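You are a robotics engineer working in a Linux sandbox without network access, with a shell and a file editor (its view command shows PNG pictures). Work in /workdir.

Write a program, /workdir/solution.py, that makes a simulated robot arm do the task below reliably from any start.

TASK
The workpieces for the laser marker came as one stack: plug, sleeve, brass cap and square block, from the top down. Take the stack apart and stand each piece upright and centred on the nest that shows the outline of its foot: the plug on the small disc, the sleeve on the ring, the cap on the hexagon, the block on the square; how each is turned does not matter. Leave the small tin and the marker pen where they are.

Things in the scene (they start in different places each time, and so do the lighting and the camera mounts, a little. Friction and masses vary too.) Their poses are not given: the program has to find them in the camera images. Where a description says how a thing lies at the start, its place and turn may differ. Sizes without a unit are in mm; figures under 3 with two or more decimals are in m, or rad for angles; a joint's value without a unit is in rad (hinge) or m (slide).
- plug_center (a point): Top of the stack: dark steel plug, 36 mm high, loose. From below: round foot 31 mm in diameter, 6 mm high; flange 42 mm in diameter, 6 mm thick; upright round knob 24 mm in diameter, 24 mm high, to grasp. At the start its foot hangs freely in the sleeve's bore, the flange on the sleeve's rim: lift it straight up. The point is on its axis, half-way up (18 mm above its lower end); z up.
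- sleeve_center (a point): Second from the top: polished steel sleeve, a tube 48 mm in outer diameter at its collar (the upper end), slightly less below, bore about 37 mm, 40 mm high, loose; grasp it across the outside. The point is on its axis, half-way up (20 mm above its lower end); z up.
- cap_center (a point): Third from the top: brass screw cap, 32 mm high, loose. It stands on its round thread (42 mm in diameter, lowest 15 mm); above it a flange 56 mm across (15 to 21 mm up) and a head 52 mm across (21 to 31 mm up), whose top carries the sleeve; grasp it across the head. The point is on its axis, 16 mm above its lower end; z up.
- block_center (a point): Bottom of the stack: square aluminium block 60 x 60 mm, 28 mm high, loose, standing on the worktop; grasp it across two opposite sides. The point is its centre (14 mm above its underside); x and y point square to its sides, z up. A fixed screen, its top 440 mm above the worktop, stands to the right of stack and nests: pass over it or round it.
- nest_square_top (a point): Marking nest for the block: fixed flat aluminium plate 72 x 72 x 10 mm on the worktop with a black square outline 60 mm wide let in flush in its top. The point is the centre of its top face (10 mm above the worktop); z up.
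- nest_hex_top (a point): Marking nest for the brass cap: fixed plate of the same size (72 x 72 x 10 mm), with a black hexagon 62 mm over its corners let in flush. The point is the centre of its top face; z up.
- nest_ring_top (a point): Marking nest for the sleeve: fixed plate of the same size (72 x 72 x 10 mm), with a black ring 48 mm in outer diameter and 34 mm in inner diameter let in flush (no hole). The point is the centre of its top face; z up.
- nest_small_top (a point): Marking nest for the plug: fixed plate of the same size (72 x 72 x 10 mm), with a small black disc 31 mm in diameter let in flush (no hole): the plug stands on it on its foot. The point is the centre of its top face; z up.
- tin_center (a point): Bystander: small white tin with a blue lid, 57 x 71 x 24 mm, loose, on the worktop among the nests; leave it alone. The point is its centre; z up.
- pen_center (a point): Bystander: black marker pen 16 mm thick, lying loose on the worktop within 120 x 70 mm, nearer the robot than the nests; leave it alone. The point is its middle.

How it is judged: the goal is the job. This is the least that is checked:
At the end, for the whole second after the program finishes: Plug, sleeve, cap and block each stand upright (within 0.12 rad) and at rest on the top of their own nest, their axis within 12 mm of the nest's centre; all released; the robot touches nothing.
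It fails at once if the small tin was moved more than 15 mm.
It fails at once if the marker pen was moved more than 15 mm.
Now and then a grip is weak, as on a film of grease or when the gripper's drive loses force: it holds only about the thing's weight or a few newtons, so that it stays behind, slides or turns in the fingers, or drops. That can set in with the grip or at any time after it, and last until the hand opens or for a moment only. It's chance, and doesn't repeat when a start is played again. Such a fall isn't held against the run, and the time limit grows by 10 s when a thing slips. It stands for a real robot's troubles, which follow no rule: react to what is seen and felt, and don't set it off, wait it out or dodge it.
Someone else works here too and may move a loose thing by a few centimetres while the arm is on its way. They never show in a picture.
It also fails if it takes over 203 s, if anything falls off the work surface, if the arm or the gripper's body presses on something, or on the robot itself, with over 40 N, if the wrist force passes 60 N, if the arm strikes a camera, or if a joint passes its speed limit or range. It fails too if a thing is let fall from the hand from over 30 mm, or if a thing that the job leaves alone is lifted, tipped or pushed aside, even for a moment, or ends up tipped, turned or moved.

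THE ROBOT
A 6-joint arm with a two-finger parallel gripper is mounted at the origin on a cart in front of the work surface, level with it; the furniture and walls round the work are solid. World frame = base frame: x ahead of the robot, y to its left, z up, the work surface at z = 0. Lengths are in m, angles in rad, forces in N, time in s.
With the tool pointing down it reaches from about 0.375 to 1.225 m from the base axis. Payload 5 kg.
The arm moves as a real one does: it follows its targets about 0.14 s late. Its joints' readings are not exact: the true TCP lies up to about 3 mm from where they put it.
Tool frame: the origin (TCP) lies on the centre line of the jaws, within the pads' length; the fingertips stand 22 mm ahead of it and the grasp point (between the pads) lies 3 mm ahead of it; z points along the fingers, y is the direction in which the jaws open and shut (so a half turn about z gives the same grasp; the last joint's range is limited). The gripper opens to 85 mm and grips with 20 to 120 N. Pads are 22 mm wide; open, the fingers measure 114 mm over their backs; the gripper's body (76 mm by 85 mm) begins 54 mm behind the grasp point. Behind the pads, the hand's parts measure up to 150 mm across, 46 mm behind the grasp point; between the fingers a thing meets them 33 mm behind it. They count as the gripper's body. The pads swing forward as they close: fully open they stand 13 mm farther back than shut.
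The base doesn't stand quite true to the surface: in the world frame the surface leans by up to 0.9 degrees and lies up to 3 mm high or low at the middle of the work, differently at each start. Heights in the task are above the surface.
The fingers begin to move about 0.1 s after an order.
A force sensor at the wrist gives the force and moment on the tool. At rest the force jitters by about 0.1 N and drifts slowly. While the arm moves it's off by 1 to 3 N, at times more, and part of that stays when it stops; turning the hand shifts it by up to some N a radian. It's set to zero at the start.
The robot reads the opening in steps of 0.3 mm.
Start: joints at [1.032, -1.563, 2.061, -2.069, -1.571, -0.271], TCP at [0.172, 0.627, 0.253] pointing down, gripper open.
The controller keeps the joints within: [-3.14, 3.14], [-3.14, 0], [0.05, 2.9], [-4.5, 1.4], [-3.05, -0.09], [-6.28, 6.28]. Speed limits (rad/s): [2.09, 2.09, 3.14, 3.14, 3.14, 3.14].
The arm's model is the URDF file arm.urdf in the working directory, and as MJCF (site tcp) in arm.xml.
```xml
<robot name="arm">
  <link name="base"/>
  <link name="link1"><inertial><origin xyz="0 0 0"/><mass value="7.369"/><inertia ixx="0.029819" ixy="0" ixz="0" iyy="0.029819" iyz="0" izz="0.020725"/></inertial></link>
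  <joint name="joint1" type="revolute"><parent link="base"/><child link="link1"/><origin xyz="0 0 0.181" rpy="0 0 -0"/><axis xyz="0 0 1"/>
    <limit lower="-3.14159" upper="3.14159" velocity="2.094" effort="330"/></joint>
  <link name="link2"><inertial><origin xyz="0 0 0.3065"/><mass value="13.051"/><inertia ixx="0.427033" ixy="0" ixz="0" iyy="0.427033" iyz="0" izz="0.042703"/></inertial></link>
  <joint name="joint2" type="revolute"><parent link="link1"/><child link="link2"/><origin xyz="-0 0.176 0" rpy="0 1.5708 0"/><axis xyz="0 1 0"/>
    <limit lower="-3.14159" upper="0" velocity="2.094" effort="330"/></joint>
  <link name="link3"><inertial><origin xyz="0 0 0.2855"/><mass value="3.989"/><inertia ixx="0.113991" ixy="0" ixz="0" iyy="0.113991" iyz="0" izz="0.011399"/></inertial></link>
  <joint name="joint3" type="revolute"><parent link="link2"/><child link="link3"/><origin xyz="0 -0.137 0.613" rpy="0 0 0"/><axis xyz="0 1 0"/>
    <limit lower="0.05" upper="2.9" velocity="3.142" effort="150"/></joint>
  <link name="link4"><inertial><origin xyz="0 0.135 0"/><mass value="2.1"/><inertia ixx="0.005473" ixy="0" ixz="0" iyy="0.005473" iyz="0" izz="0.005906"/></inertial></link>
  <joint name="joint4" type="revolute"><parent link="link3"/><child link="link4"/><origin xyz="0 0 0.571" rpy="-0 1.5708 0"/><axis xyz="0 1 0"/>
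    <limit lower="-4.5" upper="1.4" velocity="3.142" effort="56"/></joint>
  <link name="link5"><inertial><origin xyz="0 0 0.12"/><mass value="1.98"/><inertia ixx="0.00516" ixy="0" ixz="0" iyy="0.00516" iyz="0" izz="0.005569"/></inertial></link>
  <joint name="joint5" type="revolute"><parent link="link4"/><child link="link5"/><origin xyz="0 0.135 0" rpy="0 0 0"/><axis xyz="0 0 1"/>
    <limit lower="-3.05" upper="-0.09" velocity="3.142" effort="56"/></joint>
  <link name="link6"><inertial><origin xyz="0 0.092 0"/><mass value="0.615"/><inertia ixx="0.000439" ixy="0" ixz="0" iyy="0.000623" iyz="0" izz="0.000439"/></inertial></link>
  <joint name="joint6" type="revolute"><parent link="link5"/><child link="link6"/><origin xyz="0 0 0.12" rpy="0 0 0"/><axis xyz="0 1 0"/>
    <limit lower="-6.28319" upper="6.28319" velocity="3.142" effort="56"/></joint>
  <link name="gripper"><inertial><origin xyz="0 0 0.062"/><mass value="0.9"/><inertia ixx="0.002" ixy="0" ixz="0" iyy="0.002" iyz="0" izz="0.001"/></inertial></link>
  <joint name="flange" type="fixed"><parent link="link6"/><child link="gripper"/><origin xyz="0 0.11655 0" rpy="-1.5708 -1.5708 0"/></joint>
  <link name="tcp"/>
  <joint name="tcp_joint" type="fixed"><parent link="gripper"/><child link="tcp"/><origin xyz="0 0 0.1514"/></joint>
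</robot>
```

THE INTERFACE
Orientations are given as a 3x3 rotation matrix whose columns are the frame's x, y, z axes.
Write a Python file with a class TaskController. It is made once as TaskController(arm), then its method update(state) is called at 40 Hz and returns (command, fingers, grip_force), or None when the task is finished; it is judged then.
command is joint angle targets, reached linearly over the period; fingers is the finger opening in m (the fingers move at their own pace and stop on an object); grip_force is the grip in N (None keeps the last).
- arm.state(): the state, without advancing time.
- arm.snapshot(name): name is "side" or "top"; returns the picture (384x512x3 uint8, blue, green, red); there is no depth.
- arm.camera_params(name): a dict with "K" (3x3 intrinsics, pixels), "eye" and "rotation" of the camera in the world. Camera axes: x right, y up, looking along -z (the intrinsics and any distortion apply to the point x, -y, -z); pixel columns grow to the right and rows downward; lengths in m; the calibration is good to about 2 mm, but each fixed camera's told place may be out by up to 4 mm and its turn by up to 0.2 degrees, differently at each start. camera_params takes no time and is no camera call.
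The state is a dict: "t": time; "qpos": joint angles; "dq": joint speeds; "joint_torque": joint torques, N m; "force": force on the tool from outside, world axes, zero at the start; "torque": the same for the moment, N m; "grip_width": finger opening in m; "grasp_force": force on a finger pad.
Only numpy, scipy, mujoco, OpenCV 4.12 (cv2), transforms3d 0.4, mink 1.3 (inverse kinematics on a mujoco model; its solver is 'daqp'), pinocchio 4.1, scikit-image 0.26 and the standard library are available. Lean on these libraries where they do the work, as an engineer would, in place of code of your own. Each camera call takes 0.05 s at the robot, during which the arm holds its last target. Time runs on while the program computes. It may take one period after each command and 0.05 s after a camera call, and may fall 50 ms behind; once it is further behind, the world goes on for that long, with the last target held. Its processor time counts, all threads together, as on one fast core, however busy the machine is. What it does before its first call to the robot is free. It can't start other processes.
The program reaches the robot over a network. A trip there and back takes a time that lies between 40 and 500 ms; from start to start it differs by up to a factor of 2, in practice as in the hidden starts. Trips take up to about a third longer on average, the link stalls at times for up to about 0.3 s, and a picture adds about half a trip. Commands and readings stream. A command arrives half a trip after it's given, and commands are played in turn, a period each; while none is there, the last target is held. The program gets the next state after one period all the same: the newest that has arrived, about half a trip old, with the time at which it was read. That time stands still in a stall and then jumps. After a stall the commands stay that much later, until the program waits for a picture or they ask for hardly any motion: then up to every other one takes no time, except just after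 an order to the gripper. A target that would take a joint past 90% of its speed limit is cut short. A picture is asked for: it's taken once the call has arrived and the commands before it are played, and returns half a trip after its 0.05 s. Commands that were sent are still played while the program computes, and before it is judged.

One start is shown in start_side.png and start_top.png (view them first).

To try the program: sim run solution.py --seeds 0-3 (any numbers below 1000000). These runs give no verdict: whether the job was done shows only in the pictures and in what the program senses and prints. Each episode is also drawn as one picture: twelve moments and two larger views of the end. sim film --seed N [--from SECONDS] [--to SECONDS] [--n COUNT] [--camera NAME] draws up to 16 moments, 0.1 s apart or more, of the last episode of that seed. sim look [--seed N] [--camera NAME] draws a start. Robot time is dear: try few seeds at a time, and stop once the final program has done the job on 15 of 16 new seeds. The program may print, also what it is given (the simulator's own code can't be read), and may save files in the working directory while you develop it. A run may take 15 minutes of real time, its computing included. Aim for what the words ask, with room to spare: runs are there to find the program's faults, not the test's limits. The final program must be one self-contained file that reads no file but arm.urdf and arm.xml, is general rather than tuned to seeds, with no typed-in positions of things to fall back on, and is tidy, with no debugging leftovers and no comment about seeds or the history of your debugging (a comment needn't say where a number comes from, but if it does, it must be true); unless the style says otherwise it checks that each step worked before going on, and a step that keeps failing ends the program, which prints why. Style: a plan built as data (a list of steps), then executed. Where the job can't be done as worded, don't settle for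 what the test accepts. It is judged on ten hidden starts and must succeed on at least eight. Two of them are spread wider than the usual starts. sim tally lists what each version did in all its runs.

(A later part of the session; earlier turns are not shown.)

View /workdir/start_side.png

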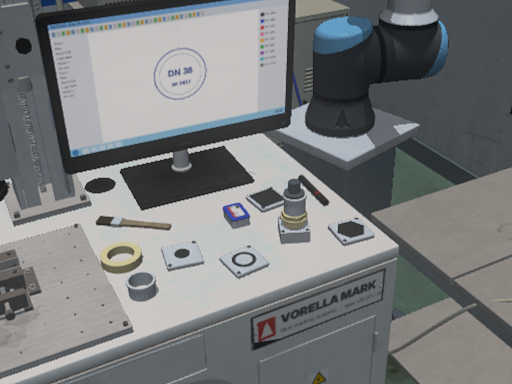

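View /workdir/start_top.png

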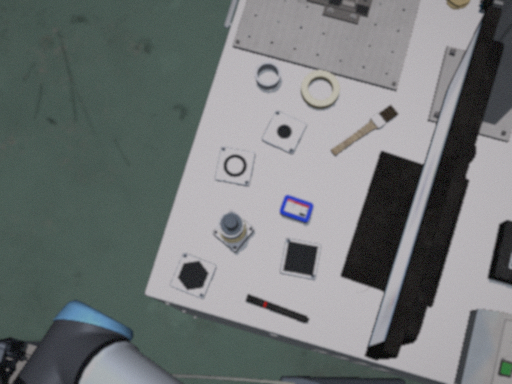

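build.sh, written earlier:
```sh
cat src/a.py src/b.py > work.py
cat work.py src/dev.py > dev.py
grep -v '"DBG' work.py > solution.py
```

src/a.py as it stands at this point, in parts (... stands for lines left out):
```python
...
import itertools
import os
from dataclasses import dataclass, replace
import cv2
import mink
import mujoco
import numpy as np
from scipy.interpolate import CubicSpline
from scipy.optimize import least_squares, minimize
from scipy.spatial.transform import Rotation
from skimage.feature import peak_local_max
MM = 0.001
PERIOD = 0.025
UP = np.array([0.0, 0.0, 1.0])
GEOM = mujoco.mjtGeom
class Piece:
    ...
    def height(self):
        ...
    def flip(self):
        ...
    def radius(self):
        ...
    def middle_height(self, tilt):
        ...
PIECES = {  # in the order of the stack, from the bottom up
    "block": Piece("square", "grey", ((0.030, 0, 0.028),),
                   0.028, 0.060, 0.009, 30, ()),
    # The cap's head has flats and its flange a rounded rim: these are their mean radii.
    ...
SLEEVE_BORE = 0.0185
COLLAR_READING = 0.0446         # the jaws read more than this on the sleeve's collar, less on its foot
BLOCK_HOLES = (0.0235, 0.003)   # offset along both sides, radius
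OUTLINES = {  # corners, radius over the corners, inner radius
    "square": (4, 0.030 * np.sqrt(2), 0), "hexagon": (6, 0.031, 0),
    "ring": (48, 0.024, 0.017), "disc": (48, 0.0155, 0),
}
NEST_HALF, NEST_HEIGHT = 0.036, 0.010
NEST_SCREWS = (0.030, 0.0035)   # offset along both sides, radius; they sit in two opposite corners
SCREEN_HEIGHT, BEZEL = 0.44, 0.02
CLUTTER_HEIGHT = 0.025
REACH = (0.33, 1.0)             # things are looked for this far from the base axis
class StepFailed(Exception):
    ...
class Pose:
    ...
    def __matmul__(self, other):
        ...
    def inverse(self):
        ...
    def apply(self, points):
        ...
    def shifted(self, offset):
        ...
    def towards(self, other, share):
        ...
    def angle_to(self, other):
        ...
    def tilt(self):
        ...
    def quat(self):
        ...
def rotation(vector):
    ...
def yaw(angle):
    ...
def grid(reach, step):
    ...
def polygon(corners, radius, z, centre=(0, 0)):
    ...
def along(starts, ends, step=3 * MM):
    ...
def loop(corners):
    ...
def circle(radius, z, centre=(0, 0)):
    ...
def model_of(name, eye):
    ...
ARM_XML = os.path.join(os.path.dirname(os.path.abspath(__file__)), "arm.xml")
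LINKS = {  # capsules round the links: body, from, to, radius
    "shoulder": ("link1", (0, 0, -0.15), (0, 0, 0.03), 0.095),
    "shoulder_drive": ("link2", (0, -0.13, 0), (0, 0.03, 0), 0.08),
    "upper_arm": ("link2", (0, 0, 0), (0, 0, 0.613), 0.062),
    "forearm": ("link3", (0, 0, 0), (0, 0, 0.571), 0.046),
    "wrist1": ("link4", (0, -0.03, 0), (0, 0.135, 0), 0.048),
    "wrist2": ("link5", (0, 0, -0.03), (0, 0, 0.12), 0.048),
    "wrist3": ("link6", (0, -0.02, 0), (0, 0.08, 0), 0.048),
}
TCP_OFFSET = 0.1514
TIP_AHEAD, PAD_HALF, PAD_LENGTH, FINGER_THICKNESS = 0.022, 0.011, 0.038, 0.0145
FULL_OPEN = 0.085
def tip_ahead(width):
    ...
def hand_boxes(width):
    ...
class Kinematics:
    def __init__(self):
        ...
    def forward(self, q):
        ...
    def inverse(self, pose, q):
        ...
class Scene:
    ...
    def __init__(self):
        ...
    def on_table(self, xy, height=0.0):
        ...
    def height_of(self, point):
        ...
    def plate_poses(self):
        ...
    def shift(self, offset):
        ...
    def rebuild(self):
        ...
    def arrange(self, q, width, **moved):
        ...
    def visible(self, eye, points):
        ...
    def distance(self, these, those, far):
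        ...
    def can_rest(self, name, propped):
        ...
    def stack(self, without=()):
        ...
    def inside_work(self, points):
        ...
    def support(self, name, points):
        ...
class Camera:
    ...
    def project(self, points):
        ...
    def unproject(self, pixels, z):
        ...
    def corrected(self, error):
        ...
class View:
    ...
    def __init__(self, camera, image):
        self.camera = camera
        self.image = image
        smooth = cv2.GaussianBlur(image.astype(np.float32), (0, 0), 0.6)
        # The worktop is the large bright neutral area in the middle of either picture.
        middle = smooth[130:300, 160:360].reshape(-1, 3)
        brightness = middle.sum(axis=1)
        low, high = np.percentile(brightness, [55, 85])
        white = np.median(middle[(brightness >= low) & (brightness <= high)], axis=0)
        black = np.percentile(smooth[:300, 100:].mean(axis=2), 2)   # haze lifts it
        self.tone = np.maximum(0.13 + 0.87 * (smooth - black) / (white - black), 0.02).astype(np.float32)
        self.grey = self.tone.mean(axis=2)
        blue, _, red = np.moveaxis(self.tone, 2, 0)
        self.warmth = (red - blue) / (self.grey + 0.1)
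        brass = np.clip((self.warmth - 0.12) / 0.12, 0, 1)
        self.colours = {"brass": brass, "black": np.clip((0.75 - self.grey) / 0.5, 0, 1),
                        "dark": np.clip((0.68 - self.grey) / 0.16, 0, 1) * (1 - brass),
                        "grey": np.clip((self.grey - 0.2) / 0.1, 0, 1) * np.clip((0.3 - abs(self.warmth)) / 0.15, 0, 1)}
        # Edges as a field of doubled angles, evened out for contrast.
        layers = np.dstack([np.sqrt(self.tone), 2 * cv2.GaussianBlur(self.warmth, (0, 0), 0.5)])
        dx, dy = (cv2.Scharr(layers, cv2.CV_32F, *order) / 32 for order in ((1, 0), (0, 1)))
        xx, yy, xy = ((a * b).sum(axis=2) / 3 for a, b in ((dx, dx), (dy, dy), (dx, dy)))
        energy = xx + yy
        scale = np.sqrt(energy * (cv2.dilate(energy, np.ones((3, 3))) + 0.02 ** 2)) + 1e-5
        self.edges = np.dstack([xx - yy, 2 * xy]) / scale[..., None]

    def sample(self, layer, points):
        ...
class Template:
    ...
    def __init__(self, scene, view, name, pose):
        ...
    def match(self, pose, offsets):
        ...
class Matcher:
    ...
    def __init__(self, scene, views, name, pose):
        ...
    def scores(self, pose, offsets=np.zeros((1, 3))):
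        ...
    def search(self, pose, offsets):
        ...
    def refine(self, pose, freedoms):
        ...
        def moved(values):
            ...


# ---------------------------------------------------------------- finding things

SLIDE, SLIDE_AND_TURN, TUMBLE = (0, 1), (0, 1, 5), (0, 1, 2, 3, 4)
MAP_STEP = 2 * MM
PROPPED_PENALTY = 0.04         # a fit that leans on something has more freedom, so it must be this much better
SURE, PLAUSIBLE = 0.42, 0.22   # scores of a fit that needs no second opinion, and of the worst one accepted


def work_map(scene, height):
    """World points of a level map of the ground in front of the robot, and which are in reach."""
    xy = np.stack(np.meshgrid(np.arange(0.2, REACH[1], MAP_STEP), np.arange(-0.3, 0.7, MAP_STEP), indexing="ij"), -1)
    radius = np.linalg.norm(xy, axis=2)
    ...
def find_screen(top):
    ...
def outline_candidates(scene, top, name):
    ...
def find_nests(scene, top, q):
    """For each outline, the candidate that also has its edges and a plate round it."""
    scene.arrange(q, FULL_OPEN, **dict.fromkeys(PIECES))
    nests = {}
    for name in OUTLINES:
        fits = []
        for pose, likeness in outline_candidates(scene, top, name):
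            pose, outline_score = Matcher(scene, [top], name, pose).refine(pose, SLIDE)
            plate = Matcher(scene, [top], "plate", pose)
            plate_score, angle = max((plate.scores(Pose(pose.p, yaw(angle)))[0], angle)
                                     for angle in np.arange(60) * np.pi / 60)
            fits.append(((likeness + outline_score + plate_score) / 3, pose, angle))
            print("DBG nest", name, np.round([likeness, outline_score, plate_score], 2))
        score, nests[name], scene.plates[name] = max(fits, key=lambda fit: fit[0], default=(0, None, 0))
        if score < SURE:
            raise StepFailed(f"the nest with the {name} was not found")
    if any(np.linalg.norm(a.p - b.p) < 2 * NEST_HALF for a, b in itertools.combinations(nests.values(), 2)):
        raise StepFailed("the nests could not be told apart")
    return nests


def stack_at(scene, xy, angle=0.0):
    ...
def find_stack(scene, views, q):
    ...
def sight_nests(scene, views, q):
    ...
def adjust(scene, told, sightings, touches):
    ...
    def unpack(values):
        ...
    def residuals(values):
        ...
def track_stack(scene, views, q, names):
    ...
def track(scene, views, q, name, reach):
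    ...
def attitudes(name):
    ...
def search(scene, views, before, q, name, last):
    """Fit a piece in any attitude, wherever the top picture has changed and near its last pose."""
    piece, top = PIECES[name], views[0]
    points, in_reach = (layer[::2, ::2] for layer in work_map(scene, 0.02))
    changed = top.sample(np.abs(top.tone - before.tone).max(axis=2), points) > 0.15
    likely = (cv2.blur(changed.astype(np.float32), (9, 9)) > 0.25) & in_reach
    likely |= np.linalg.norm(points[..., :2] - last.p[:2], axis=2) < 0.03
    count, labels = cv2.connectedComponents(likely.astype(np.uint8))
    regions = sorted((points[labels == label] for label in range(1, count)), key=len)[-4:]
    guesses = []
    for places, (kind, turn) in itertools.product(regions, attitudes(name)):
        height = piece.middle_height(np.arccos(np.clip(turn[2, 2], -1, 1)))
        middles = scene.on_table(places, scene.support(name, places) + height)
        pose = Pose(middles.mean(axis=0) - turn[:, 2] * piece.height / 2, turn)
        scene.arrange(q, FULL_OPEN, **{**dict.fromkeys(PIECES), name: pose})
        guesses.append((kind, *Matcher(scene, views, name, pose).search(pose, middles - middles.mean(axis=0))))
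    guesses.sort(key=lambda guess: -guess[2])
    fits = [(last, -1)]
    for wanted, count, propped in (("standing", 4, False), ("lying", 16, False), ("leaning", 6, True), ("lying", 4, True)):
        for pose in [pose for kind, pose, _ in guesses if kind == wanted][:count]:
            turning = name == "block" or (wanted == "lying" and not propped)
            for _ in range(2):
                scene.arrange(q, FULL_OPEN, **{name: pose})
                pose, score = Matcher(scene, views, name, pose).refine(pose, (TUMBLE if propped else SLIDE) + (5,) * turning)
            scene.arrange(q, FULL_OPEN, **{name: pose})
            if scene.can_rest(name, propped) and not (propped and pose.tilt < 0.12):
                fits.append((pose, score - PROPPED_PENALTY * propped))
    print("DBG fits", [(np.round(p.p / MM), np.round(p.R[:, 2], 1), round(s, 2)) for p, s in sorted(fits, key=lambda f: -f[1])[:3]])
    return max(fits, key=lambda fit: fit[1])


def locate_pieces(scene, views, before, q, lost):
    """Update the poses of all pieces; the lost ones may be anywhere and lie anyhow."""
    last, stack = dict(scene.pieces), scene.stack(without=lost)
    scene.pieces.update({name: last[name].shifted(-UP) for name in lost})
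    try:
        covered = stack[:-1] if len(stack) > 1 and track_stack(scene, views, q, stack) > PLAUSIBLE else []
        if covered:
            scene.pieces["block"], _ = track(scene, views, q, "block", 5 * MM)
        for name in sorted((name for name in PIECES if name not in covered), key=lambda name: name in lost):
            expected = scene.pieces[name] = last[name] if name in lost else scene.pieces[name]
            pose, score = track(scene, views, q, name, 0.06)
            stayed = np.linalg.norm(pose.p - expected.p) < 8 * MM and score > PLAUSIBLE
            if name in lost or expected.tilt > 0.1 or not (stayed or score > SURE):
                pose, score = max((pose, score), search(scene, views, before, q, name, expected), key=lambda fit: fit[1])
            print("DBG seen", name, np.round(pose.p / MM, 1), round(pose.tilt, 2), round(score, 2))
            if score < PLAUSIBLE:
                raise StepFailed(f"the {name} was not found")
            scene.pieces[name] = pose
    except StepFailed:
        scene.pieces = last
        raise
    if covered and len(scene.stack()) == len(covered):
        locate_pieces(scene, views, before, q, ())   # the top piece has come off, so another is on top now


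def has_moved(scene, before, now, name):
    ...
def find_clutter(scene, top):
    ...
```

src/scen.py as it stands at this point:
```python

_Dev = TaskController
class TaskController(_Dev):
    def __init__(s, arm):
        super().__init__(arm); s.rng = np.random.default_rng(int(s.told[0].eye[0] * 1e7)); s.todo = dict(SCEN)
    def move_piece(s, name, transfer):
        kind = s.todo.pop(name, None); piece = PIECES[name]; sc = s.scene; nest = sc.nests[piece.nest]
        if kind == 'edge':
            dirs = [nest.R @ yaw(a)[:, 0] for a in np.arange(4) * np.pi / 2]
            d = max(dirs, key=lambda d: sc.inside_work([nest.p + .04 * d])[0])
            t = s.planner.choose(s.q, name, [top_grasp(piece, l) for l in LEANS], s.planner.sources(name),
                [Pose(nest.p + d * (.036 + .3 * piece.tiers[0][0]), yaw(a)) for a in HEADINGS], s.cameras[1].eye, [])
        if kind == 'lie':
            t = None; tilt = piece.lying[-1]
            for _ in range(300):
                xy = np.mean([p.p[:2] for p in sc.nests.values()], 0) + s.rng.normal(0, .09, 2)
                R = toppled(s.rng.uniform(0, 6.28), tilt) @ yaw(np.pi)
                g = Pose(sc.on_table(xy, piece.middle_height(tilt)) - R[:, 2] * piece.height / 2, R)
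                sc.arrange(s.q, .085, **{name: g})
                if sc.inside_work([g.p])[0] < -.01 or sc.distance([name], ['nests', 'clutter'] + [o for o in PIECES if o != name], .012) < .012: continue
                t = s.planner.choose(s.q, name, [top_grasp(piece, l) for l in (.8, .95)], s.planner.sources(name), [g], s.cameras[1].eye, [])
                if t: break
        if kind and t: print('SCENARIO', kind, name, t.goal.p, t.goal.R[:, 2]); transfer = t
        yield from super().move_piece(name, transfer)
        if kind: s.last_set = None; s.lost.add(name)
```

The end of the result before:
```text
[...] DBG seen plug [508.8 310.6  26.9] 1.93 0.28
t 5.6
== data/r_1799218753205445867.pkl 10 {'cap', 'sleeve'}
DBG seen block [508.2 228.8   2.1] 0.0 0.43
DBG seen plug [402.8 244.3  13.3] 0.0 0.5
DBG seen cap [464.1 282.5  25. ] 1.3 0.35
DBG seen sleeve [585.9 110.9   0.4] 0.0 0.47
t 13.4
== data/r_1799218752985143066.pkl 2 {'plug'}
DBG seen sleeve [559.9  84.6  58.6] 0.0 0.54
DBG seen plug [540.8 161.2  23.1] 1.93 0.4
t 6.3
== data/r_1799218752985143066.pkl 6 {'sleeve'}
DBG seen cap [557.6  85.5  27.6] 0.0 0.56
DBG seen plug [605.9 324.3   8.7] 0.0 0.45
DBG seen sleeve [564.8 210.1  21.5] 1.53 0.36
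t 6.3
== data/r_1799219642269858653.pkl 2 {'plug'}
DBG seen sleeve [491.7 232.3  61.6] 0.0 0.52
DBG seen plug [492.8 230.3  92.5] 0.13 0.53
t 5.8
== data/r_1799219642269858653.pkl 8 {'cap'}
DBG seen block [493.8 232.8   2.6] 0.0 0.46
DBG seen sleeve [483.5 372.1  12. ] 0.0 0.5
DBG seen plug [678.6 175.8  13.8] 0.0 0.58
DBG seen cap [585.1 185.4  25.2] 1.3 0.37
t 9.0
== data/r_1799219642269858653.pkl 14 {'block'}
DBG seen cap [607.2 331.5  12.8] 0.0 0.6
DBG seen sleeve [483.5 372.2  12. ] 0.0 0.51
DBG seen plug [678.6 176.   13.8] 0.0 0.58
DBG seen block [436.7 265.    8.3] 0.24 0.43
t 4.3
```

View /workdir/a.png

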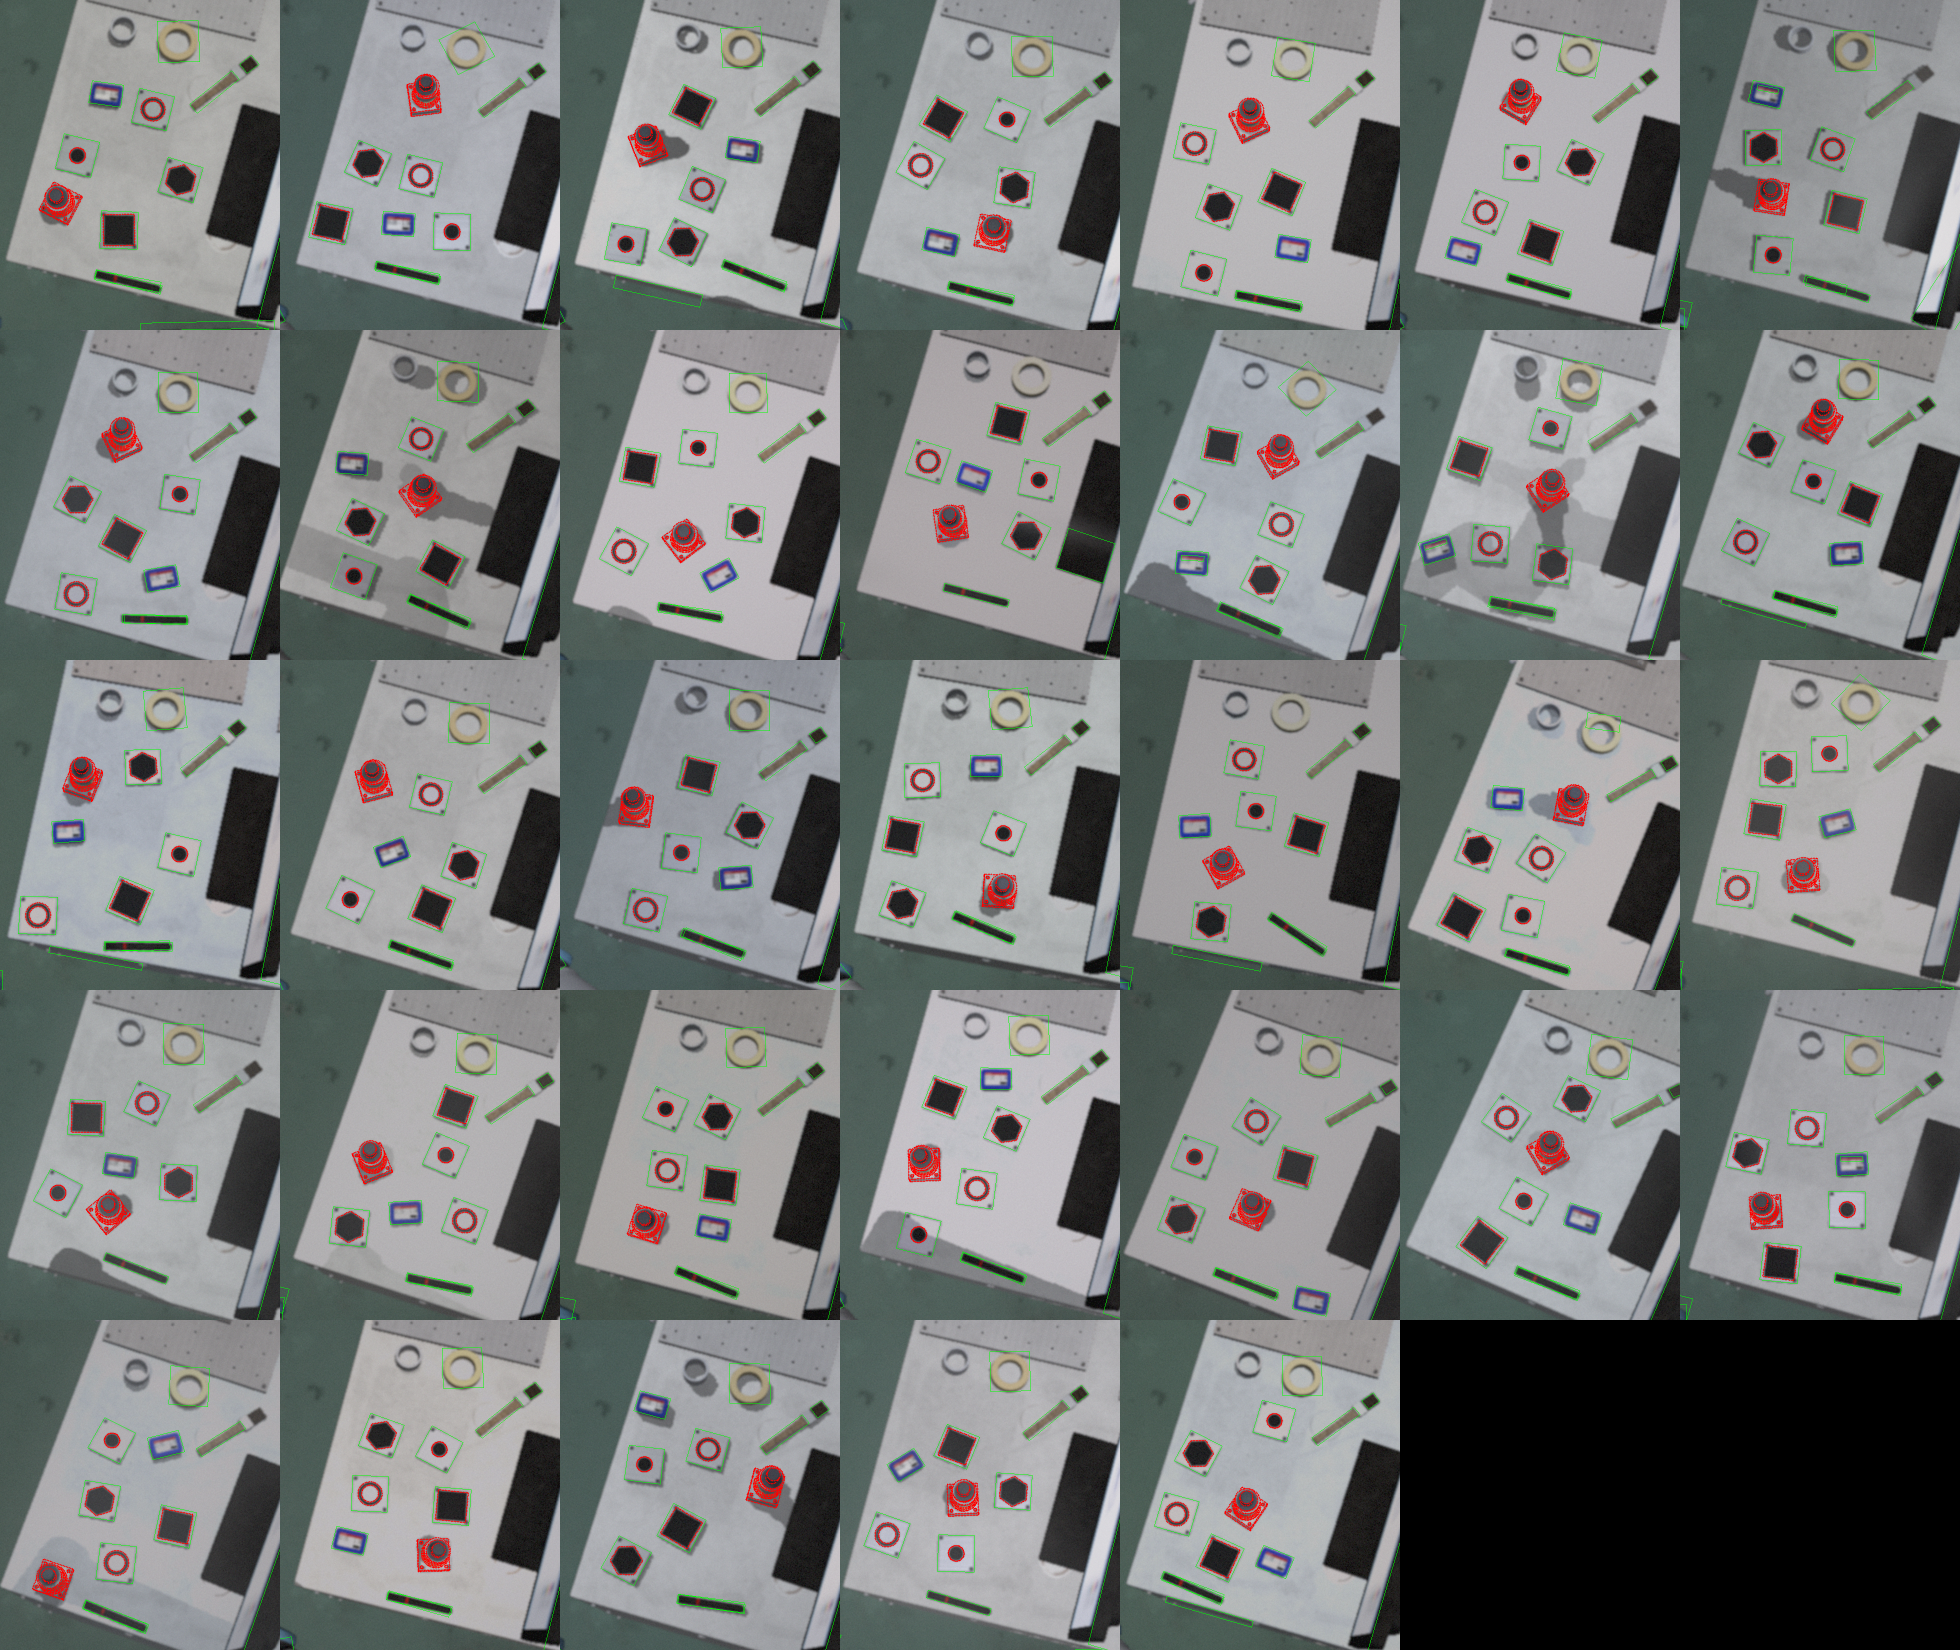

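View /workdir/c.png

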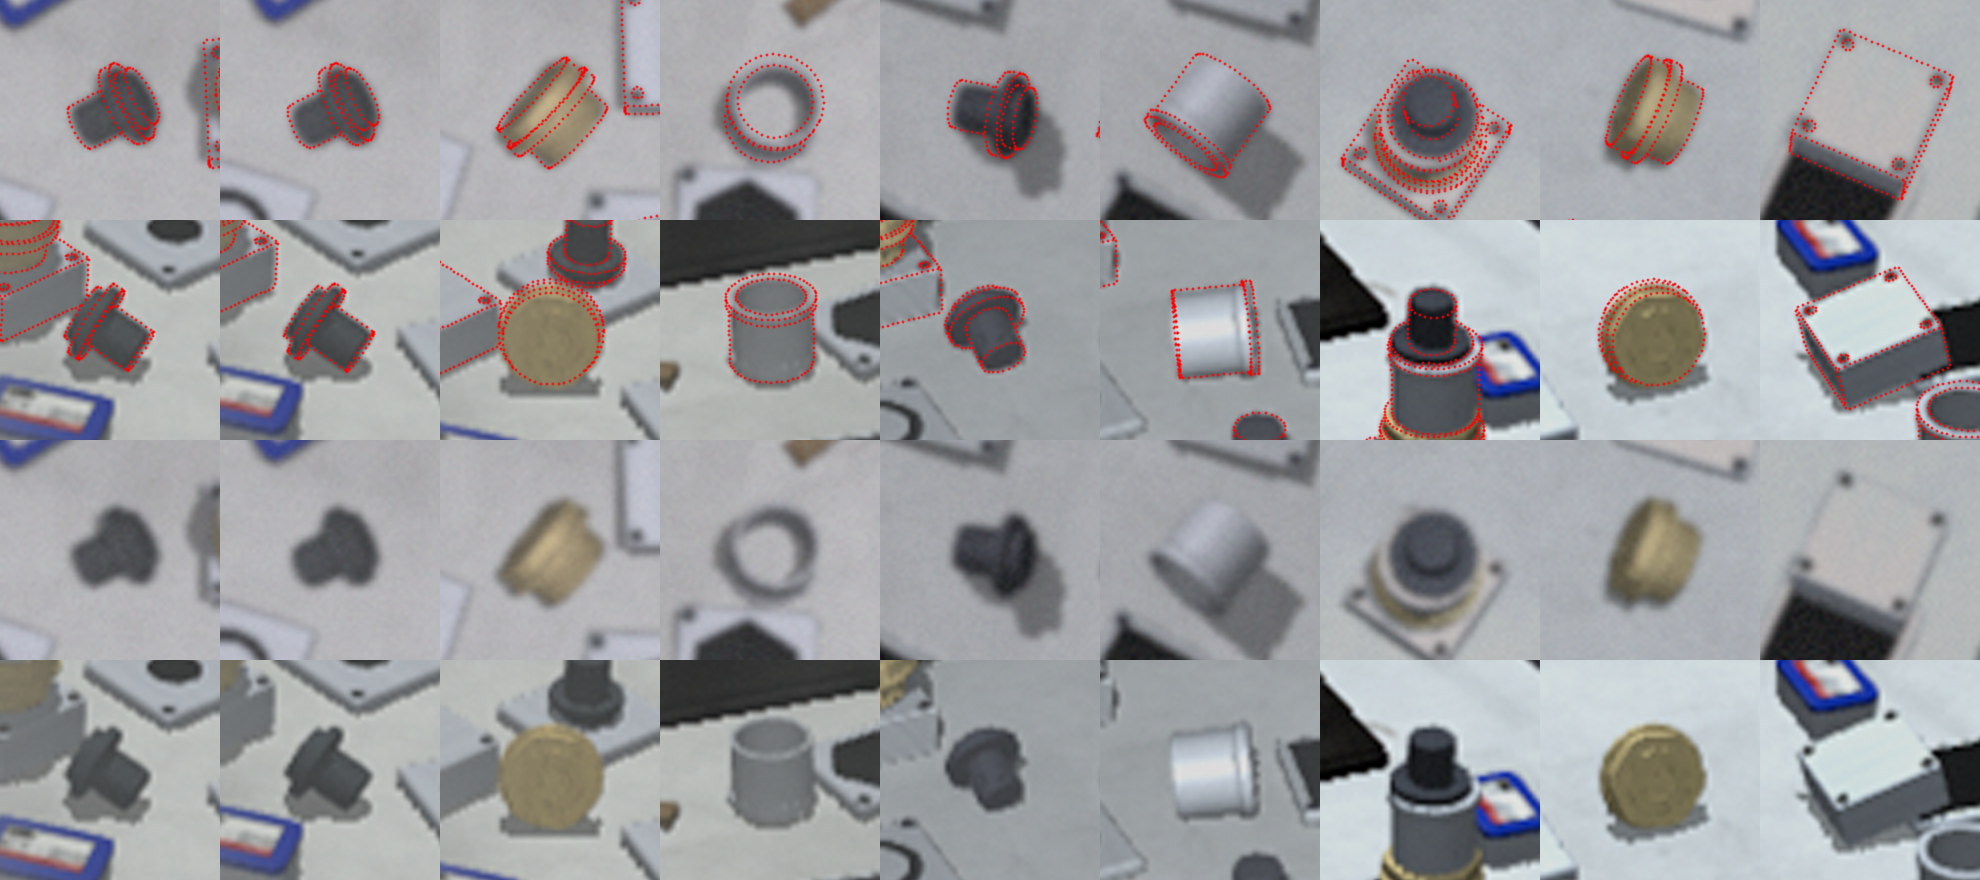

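```bash
cd /workdir; python - <<'E'
s=open('src/a.py').read()
s=s.replace('''            if scene.can_rest(name, propped) and not (propped and pose.tilt < 0.12):''','''            if scene.can_rest(name, propped) and not (propped and pose.tilt < least_lean):''')
s=s.replace("    fits = [(last, -1)]\n","    fits = [(last, -1)]\n    least_lean = 0.7 * NEST_HEIGHT / (2 * piece.tiers[0][0])   # with one edge on a nest it leans more\n")
s=s.replace('''        brass = np.clip((self.warmth - 0.12) / 0.12, 0, 1)
        self.colours = {"brass": brass, "black"''','''        self.colours = {"brass": np.clip((self.warmth - 0.07) / 0.09, 0, 1),
                        "black"''').replace("* (1 - brass)","* np.clip((0.24 - self.warmth) / 0.12, 0, 1)")
s=s.replace("SURE, PLAUSIBLE = 0.42, 0.22   # scores of a fit that needs no second opinion, and of the worst one accepted","SURE, PLAUSIBLE, LEAST_SCORE = 0.42, 0.25, 0.16   # a fit is taken: anywhere, where expected, if none is better")
s=s.replace('''            if score < PLAUSIBLE:
                raise''','''            if score < LEAST_SCORE:
                raise''')
s=s.replace('''            print("DBG nest", name, np.round([likeness, outline_score, plate_score], 2))\n''','')
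open('src/a.py','w').write(s)
s=open('src/scen.py').read()
s=s.replace("        if kind == 'edge':","""        global COLLAR_READING
        COLLAR_READING = .0446
        if kind == 'invert': kind = 'lie'; s.todo[name] = 'wrong'
        if kind == 'wrong':
            COLLAR_READING = 0; sc.pieces[name] = sc.pieces[name] @ piece.flip
            t = s.planner.choose(s.q, name, [top_grasp(piece, l) for l in RIGHTING_LEANS], s.planner.sources(name),
                [Pose(nest.p + [.012, 0, 0], yaw(a)) for a in HEADINGS], s.cameras[1].eye, [])
            if not t: sc.pieces[name] = sc.pieces[name] @ piece.flip
        if kind == 'edge':""")
open('src/scen.py','w').write(s)
E
sh build.sh; grep -c LEAST_SCORE work.py;  OMP_NUM_THREADS=1 python t8.py 2>&1 | grep -c 'False'
mk(){ (cat dev.py; echo "SCEN=$2"; echo "$3"; cat src/scen.py) > $1; }
mk scenA.py "{'plug':'lie','sleeve':'lie'}"; mk scenB.py "{'sleeve':'invert'}" "del PLAN[4:]"
sim run scenA.py --seeds 10-11 > o1; sim run scenB.py --seeds 12 > o2; cat o1 o2 | grep -v 'offset\|lifted\|fits'
```

```text
2
1
seed 10: ran (151.06 s, 7.11 s of it while the program computed)
  peaks (forces smoothed over 0.04 s; joint_speed as a share of its limit): {'wrist_N': 30.91, 'joint_speed': 0.69}
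  printed:
    log data/r_1799221142280796003.pkl
    DBG seen plug [510.8 227.1  93. ] 0.0 0.4
    DBG touch 0.0023715907508333033
    DBG seen plug [510.2 225.4  95.2] 0.0 0.4
    DBG plan plug lean 0.28 room 1.0
    DBG plan plug lean 0.95 room 0.81
    SCENARIO lie plug [0.51  0.287 0.027] [-0.351  0.868 -0.352]
    DBG hover plug [0.38 0.4  0.19]
    DBG grip plug 0.022113 30.253017679788172 [ 0.594 -0.317  1.521]
    DBG landed 0.0008053744034084362 0.022113
    DBG seen sleeve [509.1 227.   61.2] 0.0 0.59
    DBG seen plug [509.7 288.7  26.8] 1.93 0.26
    32.8 s, put_on_nest plug: it is not upright yet
    DBG plan tight plug 1.2 0.4133614103373465
    DBG hover plug [0.29 0.29 0.12]
    DBG grip plug 0.022113 30.51514424616471 [-0.304  0.099  0.925]
    DBG landed 0.0028866037113888243 0.022113
    DBG seen sleeve [509.1 227.   61.2] 0.0 0.59
    DBG seen plug [405.5 246.8  13.4] 0.0 0.51
    59.1 s: the plug is seen 3.8 mm from its nest's centre.
    DBG plan sleeve lean 0.15 room 1.0
    DBG plan tight sleeve None 0.4
    DBG plan tight sleeve None 0.4
    DBG plan tight sleeve None 0.4
    DBG plan tight sleeve None 0.4
    DBG plan tight sleeve 0.8 0.7505683248164159
    SCENARIO lie sleeve [0.47  0.3   0.026] [0.941 0.336 0.041]
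    DBG hover sleeve [0.4  0.39 0.13]
    DBG grip sleeve 0.045591000000000007 30.279138735495508 [0.009 0.605 2.731]
    DBG landed 0.0031877474877741313 0.045591000000000007
    DBG seen cap [508.4 227.9  30.3] 0.0 0.63
    DBG seen plug [405.5 246.6  13.4] 0.0 0.52
    DBG seen sleeve [471.1 304.7  25.6] 1.53 0.3
    84.4 s, put_on_nest sleeve: it is not upright yet
    DBG plan tight sleeve 0.65 0.5662160553255655
    DBG hover sleeve [0.37 0.42 0.3 ]
    DBG grip sleeve 0.045864 30.340935550339054 [0.164 0.449 2.73 ]
    DBG landed 0.004342633298855911 0.045591000000000007
    DBG seen cap [508.5 227.7  30.3] 0.0 0.63
    DBG seen sleeve [446.3 383.8  14.1] 0.0 0.49
    DBG seen plug [405.5 246.6  13.4] 0.0 0.52
    110.4 s: the sleeve is seen 4.8 mm from its nest's centre.
    DBG plan cap lean 0.52 room 1.0
    DBG hover cap [0.44 0.3  0.19]
    DBG grip cap 0.048867 39.931901693344116 [-1.587  0.867  8.883]
    DBG landed 0.00046053229627000813 0.048867
    DBG seen block [509.1 228.6   2.3] 0.0 0.43
    DBG seen cap [523.7 126.2  11.3] 0.0 0.64
    DBG seen sleeve [446.5 383.8  14.1] 0.0 0.49
    DBG seen plug [405.6 246.8  13.4] 0.0 0.49
    128.0 s: the cap is seen 0.2 mm from its nest's centre.
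    DBG plan block lean 0.28 room 1.0
    DBG hover block [0.48 0.41 0.22]
    DBG grip block 0.059241 31.38373553752899 [-0.472  0.488  5.395]
    DBG landed 0.0005778963945319571 0.059241
    DBG seen block [621.6 237.8  11.2] 0.0 0.37
    DBG seen cap [523.8 126.2  11.3] 0.0 0.64
    DBG seen sleeve [446.6 384.   14.1] 0.0 0.49
    DBG seen plug [405.6 246.9  13.4] 0.0 0.51
    149.3 s: the block is seen 1.7 mm from its nest's centre.
    Done after 149.3 s.
seed 11: ran (134.65 s, 7.7 s of it while the program computed)
  peaks (forces smoothed over 0.04 s; joint_speed as a share of its limit): {'wrist_N': 24.27, 'joint_speed': 0.69}
  printed:
    log data/r_1799221140910251560.pkl
    DBG seen plug [557.9  85.5  91.8] 0.0 0.45
    DBG touch 0.0008333337736515581
    DBG seen plug [558.1  85.8  92.6] 0.0 0.44
    DBG plan plug lean 0.65 room 1.0
    DBG plan plug lean 0.95 room 0.82
    SCENARIO lie plug [0.536 0.164 0.023] [ 0.275  0.895 -0.352]
    DBG hover plug [0.41 0.4  0.23]
    DBG grip plug 0.022386000000000003 29.30282537941821 [0.177 0.346 0.834]
    16.2 s, put_on_nest plug: it has slipped out of the fingers
    DBG seen sleeve [558.5  84.3  58.6] 0.0 0.48
    DBG seen plug [558.   84.4  92.6] 0.0 0.44
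    DBG plan plug lean 0.65 room 1.0
    DBG hover plug [0.42 0.42 0.21]
    DBG grip plug 0.022386000000000003 29.30944472551346 [-0.031 -0.108  1.446]
    DBG landed 0.0011860164093096814 0.022386000000000003
    DBG seen sleeve [560.1  83.3  58.6] 0.0 0.52
    DBG seen plug [606.9 324.7   8.7] 0.0 0.48
    42.5 s: the plug is seen 3.1 mm from its nest's centre.
    DBG plan sleeve lean 0.65 room 1.0
    DBG plan sleeve lean 0.8 room 0.91
    SCENARIO lie sleeve [0.563 0.22  0.021] [-0.813  0.58   0.041]
    DBG hover sleeve [0.39 0.37 0.16]
    DBG grip sleeve 0.046137000000000004 30.856149902065226 [-0.156  0.325  2.911]
    DBG landed -0.0023739208376879067 0.046137000000000004
    DBG seen cap [555.6  87.2  27.6] 0.0 0.59
    DBG seen plug [605.1 326.6   8.7] 0.0 0.47
    DBG seen sleeve [564.5 215.1  21.5] 1.53 0.32
    68.3 s, put_on_nest sleeve: it is not upright yet
    DBG plan sleeve lean 0.8 room 0.9
    DBG hover sleeve [0.29 0.28 0.27]
    DBG grip sleeve 0.045864 30.21068106427478 [-0.57  -0.155  3.111]
    DBG landed 0.0031488542416458765 0.045864
    DBG seen cap [555.7  87.3  27.6] 0.0 0.59
    DBG seen sleeve [632.7 200.    9.3] 0.0 0.46
    DBG seen plug [605.1 326.6   8.7] 0.0 0.47
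    93.6 s: the sleeve is seen 3.5 mm from its nest's centre.
    DBG plan cap lean 0.65 room 1.0
    DBG hover cap [0.39 0.38 0.25]
    DBG grip cap 0.04914 40.209288597106934 [-1.009  0.915  7.648]
    DBG landed -6.096007976880147e-06 0.04914
    DBG seen block [556.7  88.5  -0.4] 0.0 0.44
    DBG seen cap [411.3 358.2   8.1] 0.0 0.64
    DBG seen sleeve [632.7 200.    9.3] 0.0 0.46
    DBG seen plug [605.1 326.6   8.7] 0.0 0.47
    111.8 s: the cap is seen 0.9 mm from its nest's centre.
    DBG plan tight block 0.65 0.5654506328873852
    DBG hover block [0.36 0.34 0.27]
    DBG grip block 0.059241 31.72338902950287 [-0.297  0.249  4.414]
    DBG landed -0.00012988049473462715 0.059241
    DBG seen block [475.  252.8   8.7] 0.0 0.34
    DBG seen cap [411.1 358.4   8.1] 0.0 0.64
    DBG seen sleeve [632.5 200.2   9.3] 0.0 0.46
    DBG seen plug [604.8 326.8   8.7] 0.0 0.48
    132.9 s: the block is seen 0.7 mm from its nest's centre.
    Done after 132.9 s.
seed 10 drawn, picture: /workdir/pics/film_40_10.png
seed 11 drawn, picture: /workdir/pics/film_40_11.png
2 run
seed 12: ran (72.33 s, 4.94 s of it while the program computed)
  peaks (forces smoothed over 0.04 s; joint_speed as a share of its limit): {'wrist_N': 20.9, 'joint_speed': 0.68}
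  printed:
    log data/r_1799221701503494263.pkl
    DBG seen plug [495.2 234.   93.9] 0.0 0.48
    DBG touch 0.0018477822170520387
    DBG seen plug [495.7 234.7  95.7] 0.0 0.48
    DBG plan plug lean 0.15 room 1.0
    DBG hover plug [0.48 0.44 0.25]
    DBG grip plug 0.022659000000000002 29.3538214214459 [-0.262  0.154  1.526]
    DBG landed 0.0023249123469947924 0.022659000000000002
    DBG seen sleeve [494.5 233.4  61.7] 0.0 0.55
    DBG seen plug [679.7 176.4  13.9] 0.0 0.58
    25.8 s: the plug is seen 1.0 mm from its nest's centre.
    DBG plan sleeve lean 0.15 room 0.94
    DBG plan tight sleeve None 0.4
    DBG plan sleeve lean 0.8 room 1.0
    SCENARIO lie sleeve [0.604 0.192 0.026] [-0.101  0.994  0.041]
    DBG hover sleeve [0.49 0.49 0.22]
    DBG grip sleeve 0.045864 30.290504918593797 [-0.051  0.616  2.616]
    DBG landed 0.0010953166443565532 0.045864
    DBG seen cap [494.4 233.2  30.7] 0.0 0.62
    DBG seen plug [679.6 176.5  13.9] 0.0 0.59
    DBG seen sleeve [600.2 193.1  25.8] 1.53 0.45
    48.2 s, put_on_nest sleeve: it is not upright yet
    DBG plan sleeve lean 0.8 room 0.9
    DBG plan tight sleeve None 0.4
    DBG hover sleeve [0.48 0.49 0.32]
    DBG grip sleeve 0.045864 30.240698964335024 [-0.825  0.153  3.079]
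    DBG landed 0.003912693832110223 0.045591000000000007
    DBG seen cap [494.4 233.2  30.7] 0.0 0.62
    DBG seen plug [679.5 176.4  13.9] 0.0 0.59
    DBG seen sleeve [483.8 374.   12. ] 0.0 0.51
    69.2 s: the sleeve is seen 2.5 mm from its nest's centre.
    Done after 69.2 s.
seed 12 drawn, picture: /workdir/pics/film_41_12.png
1 run
```

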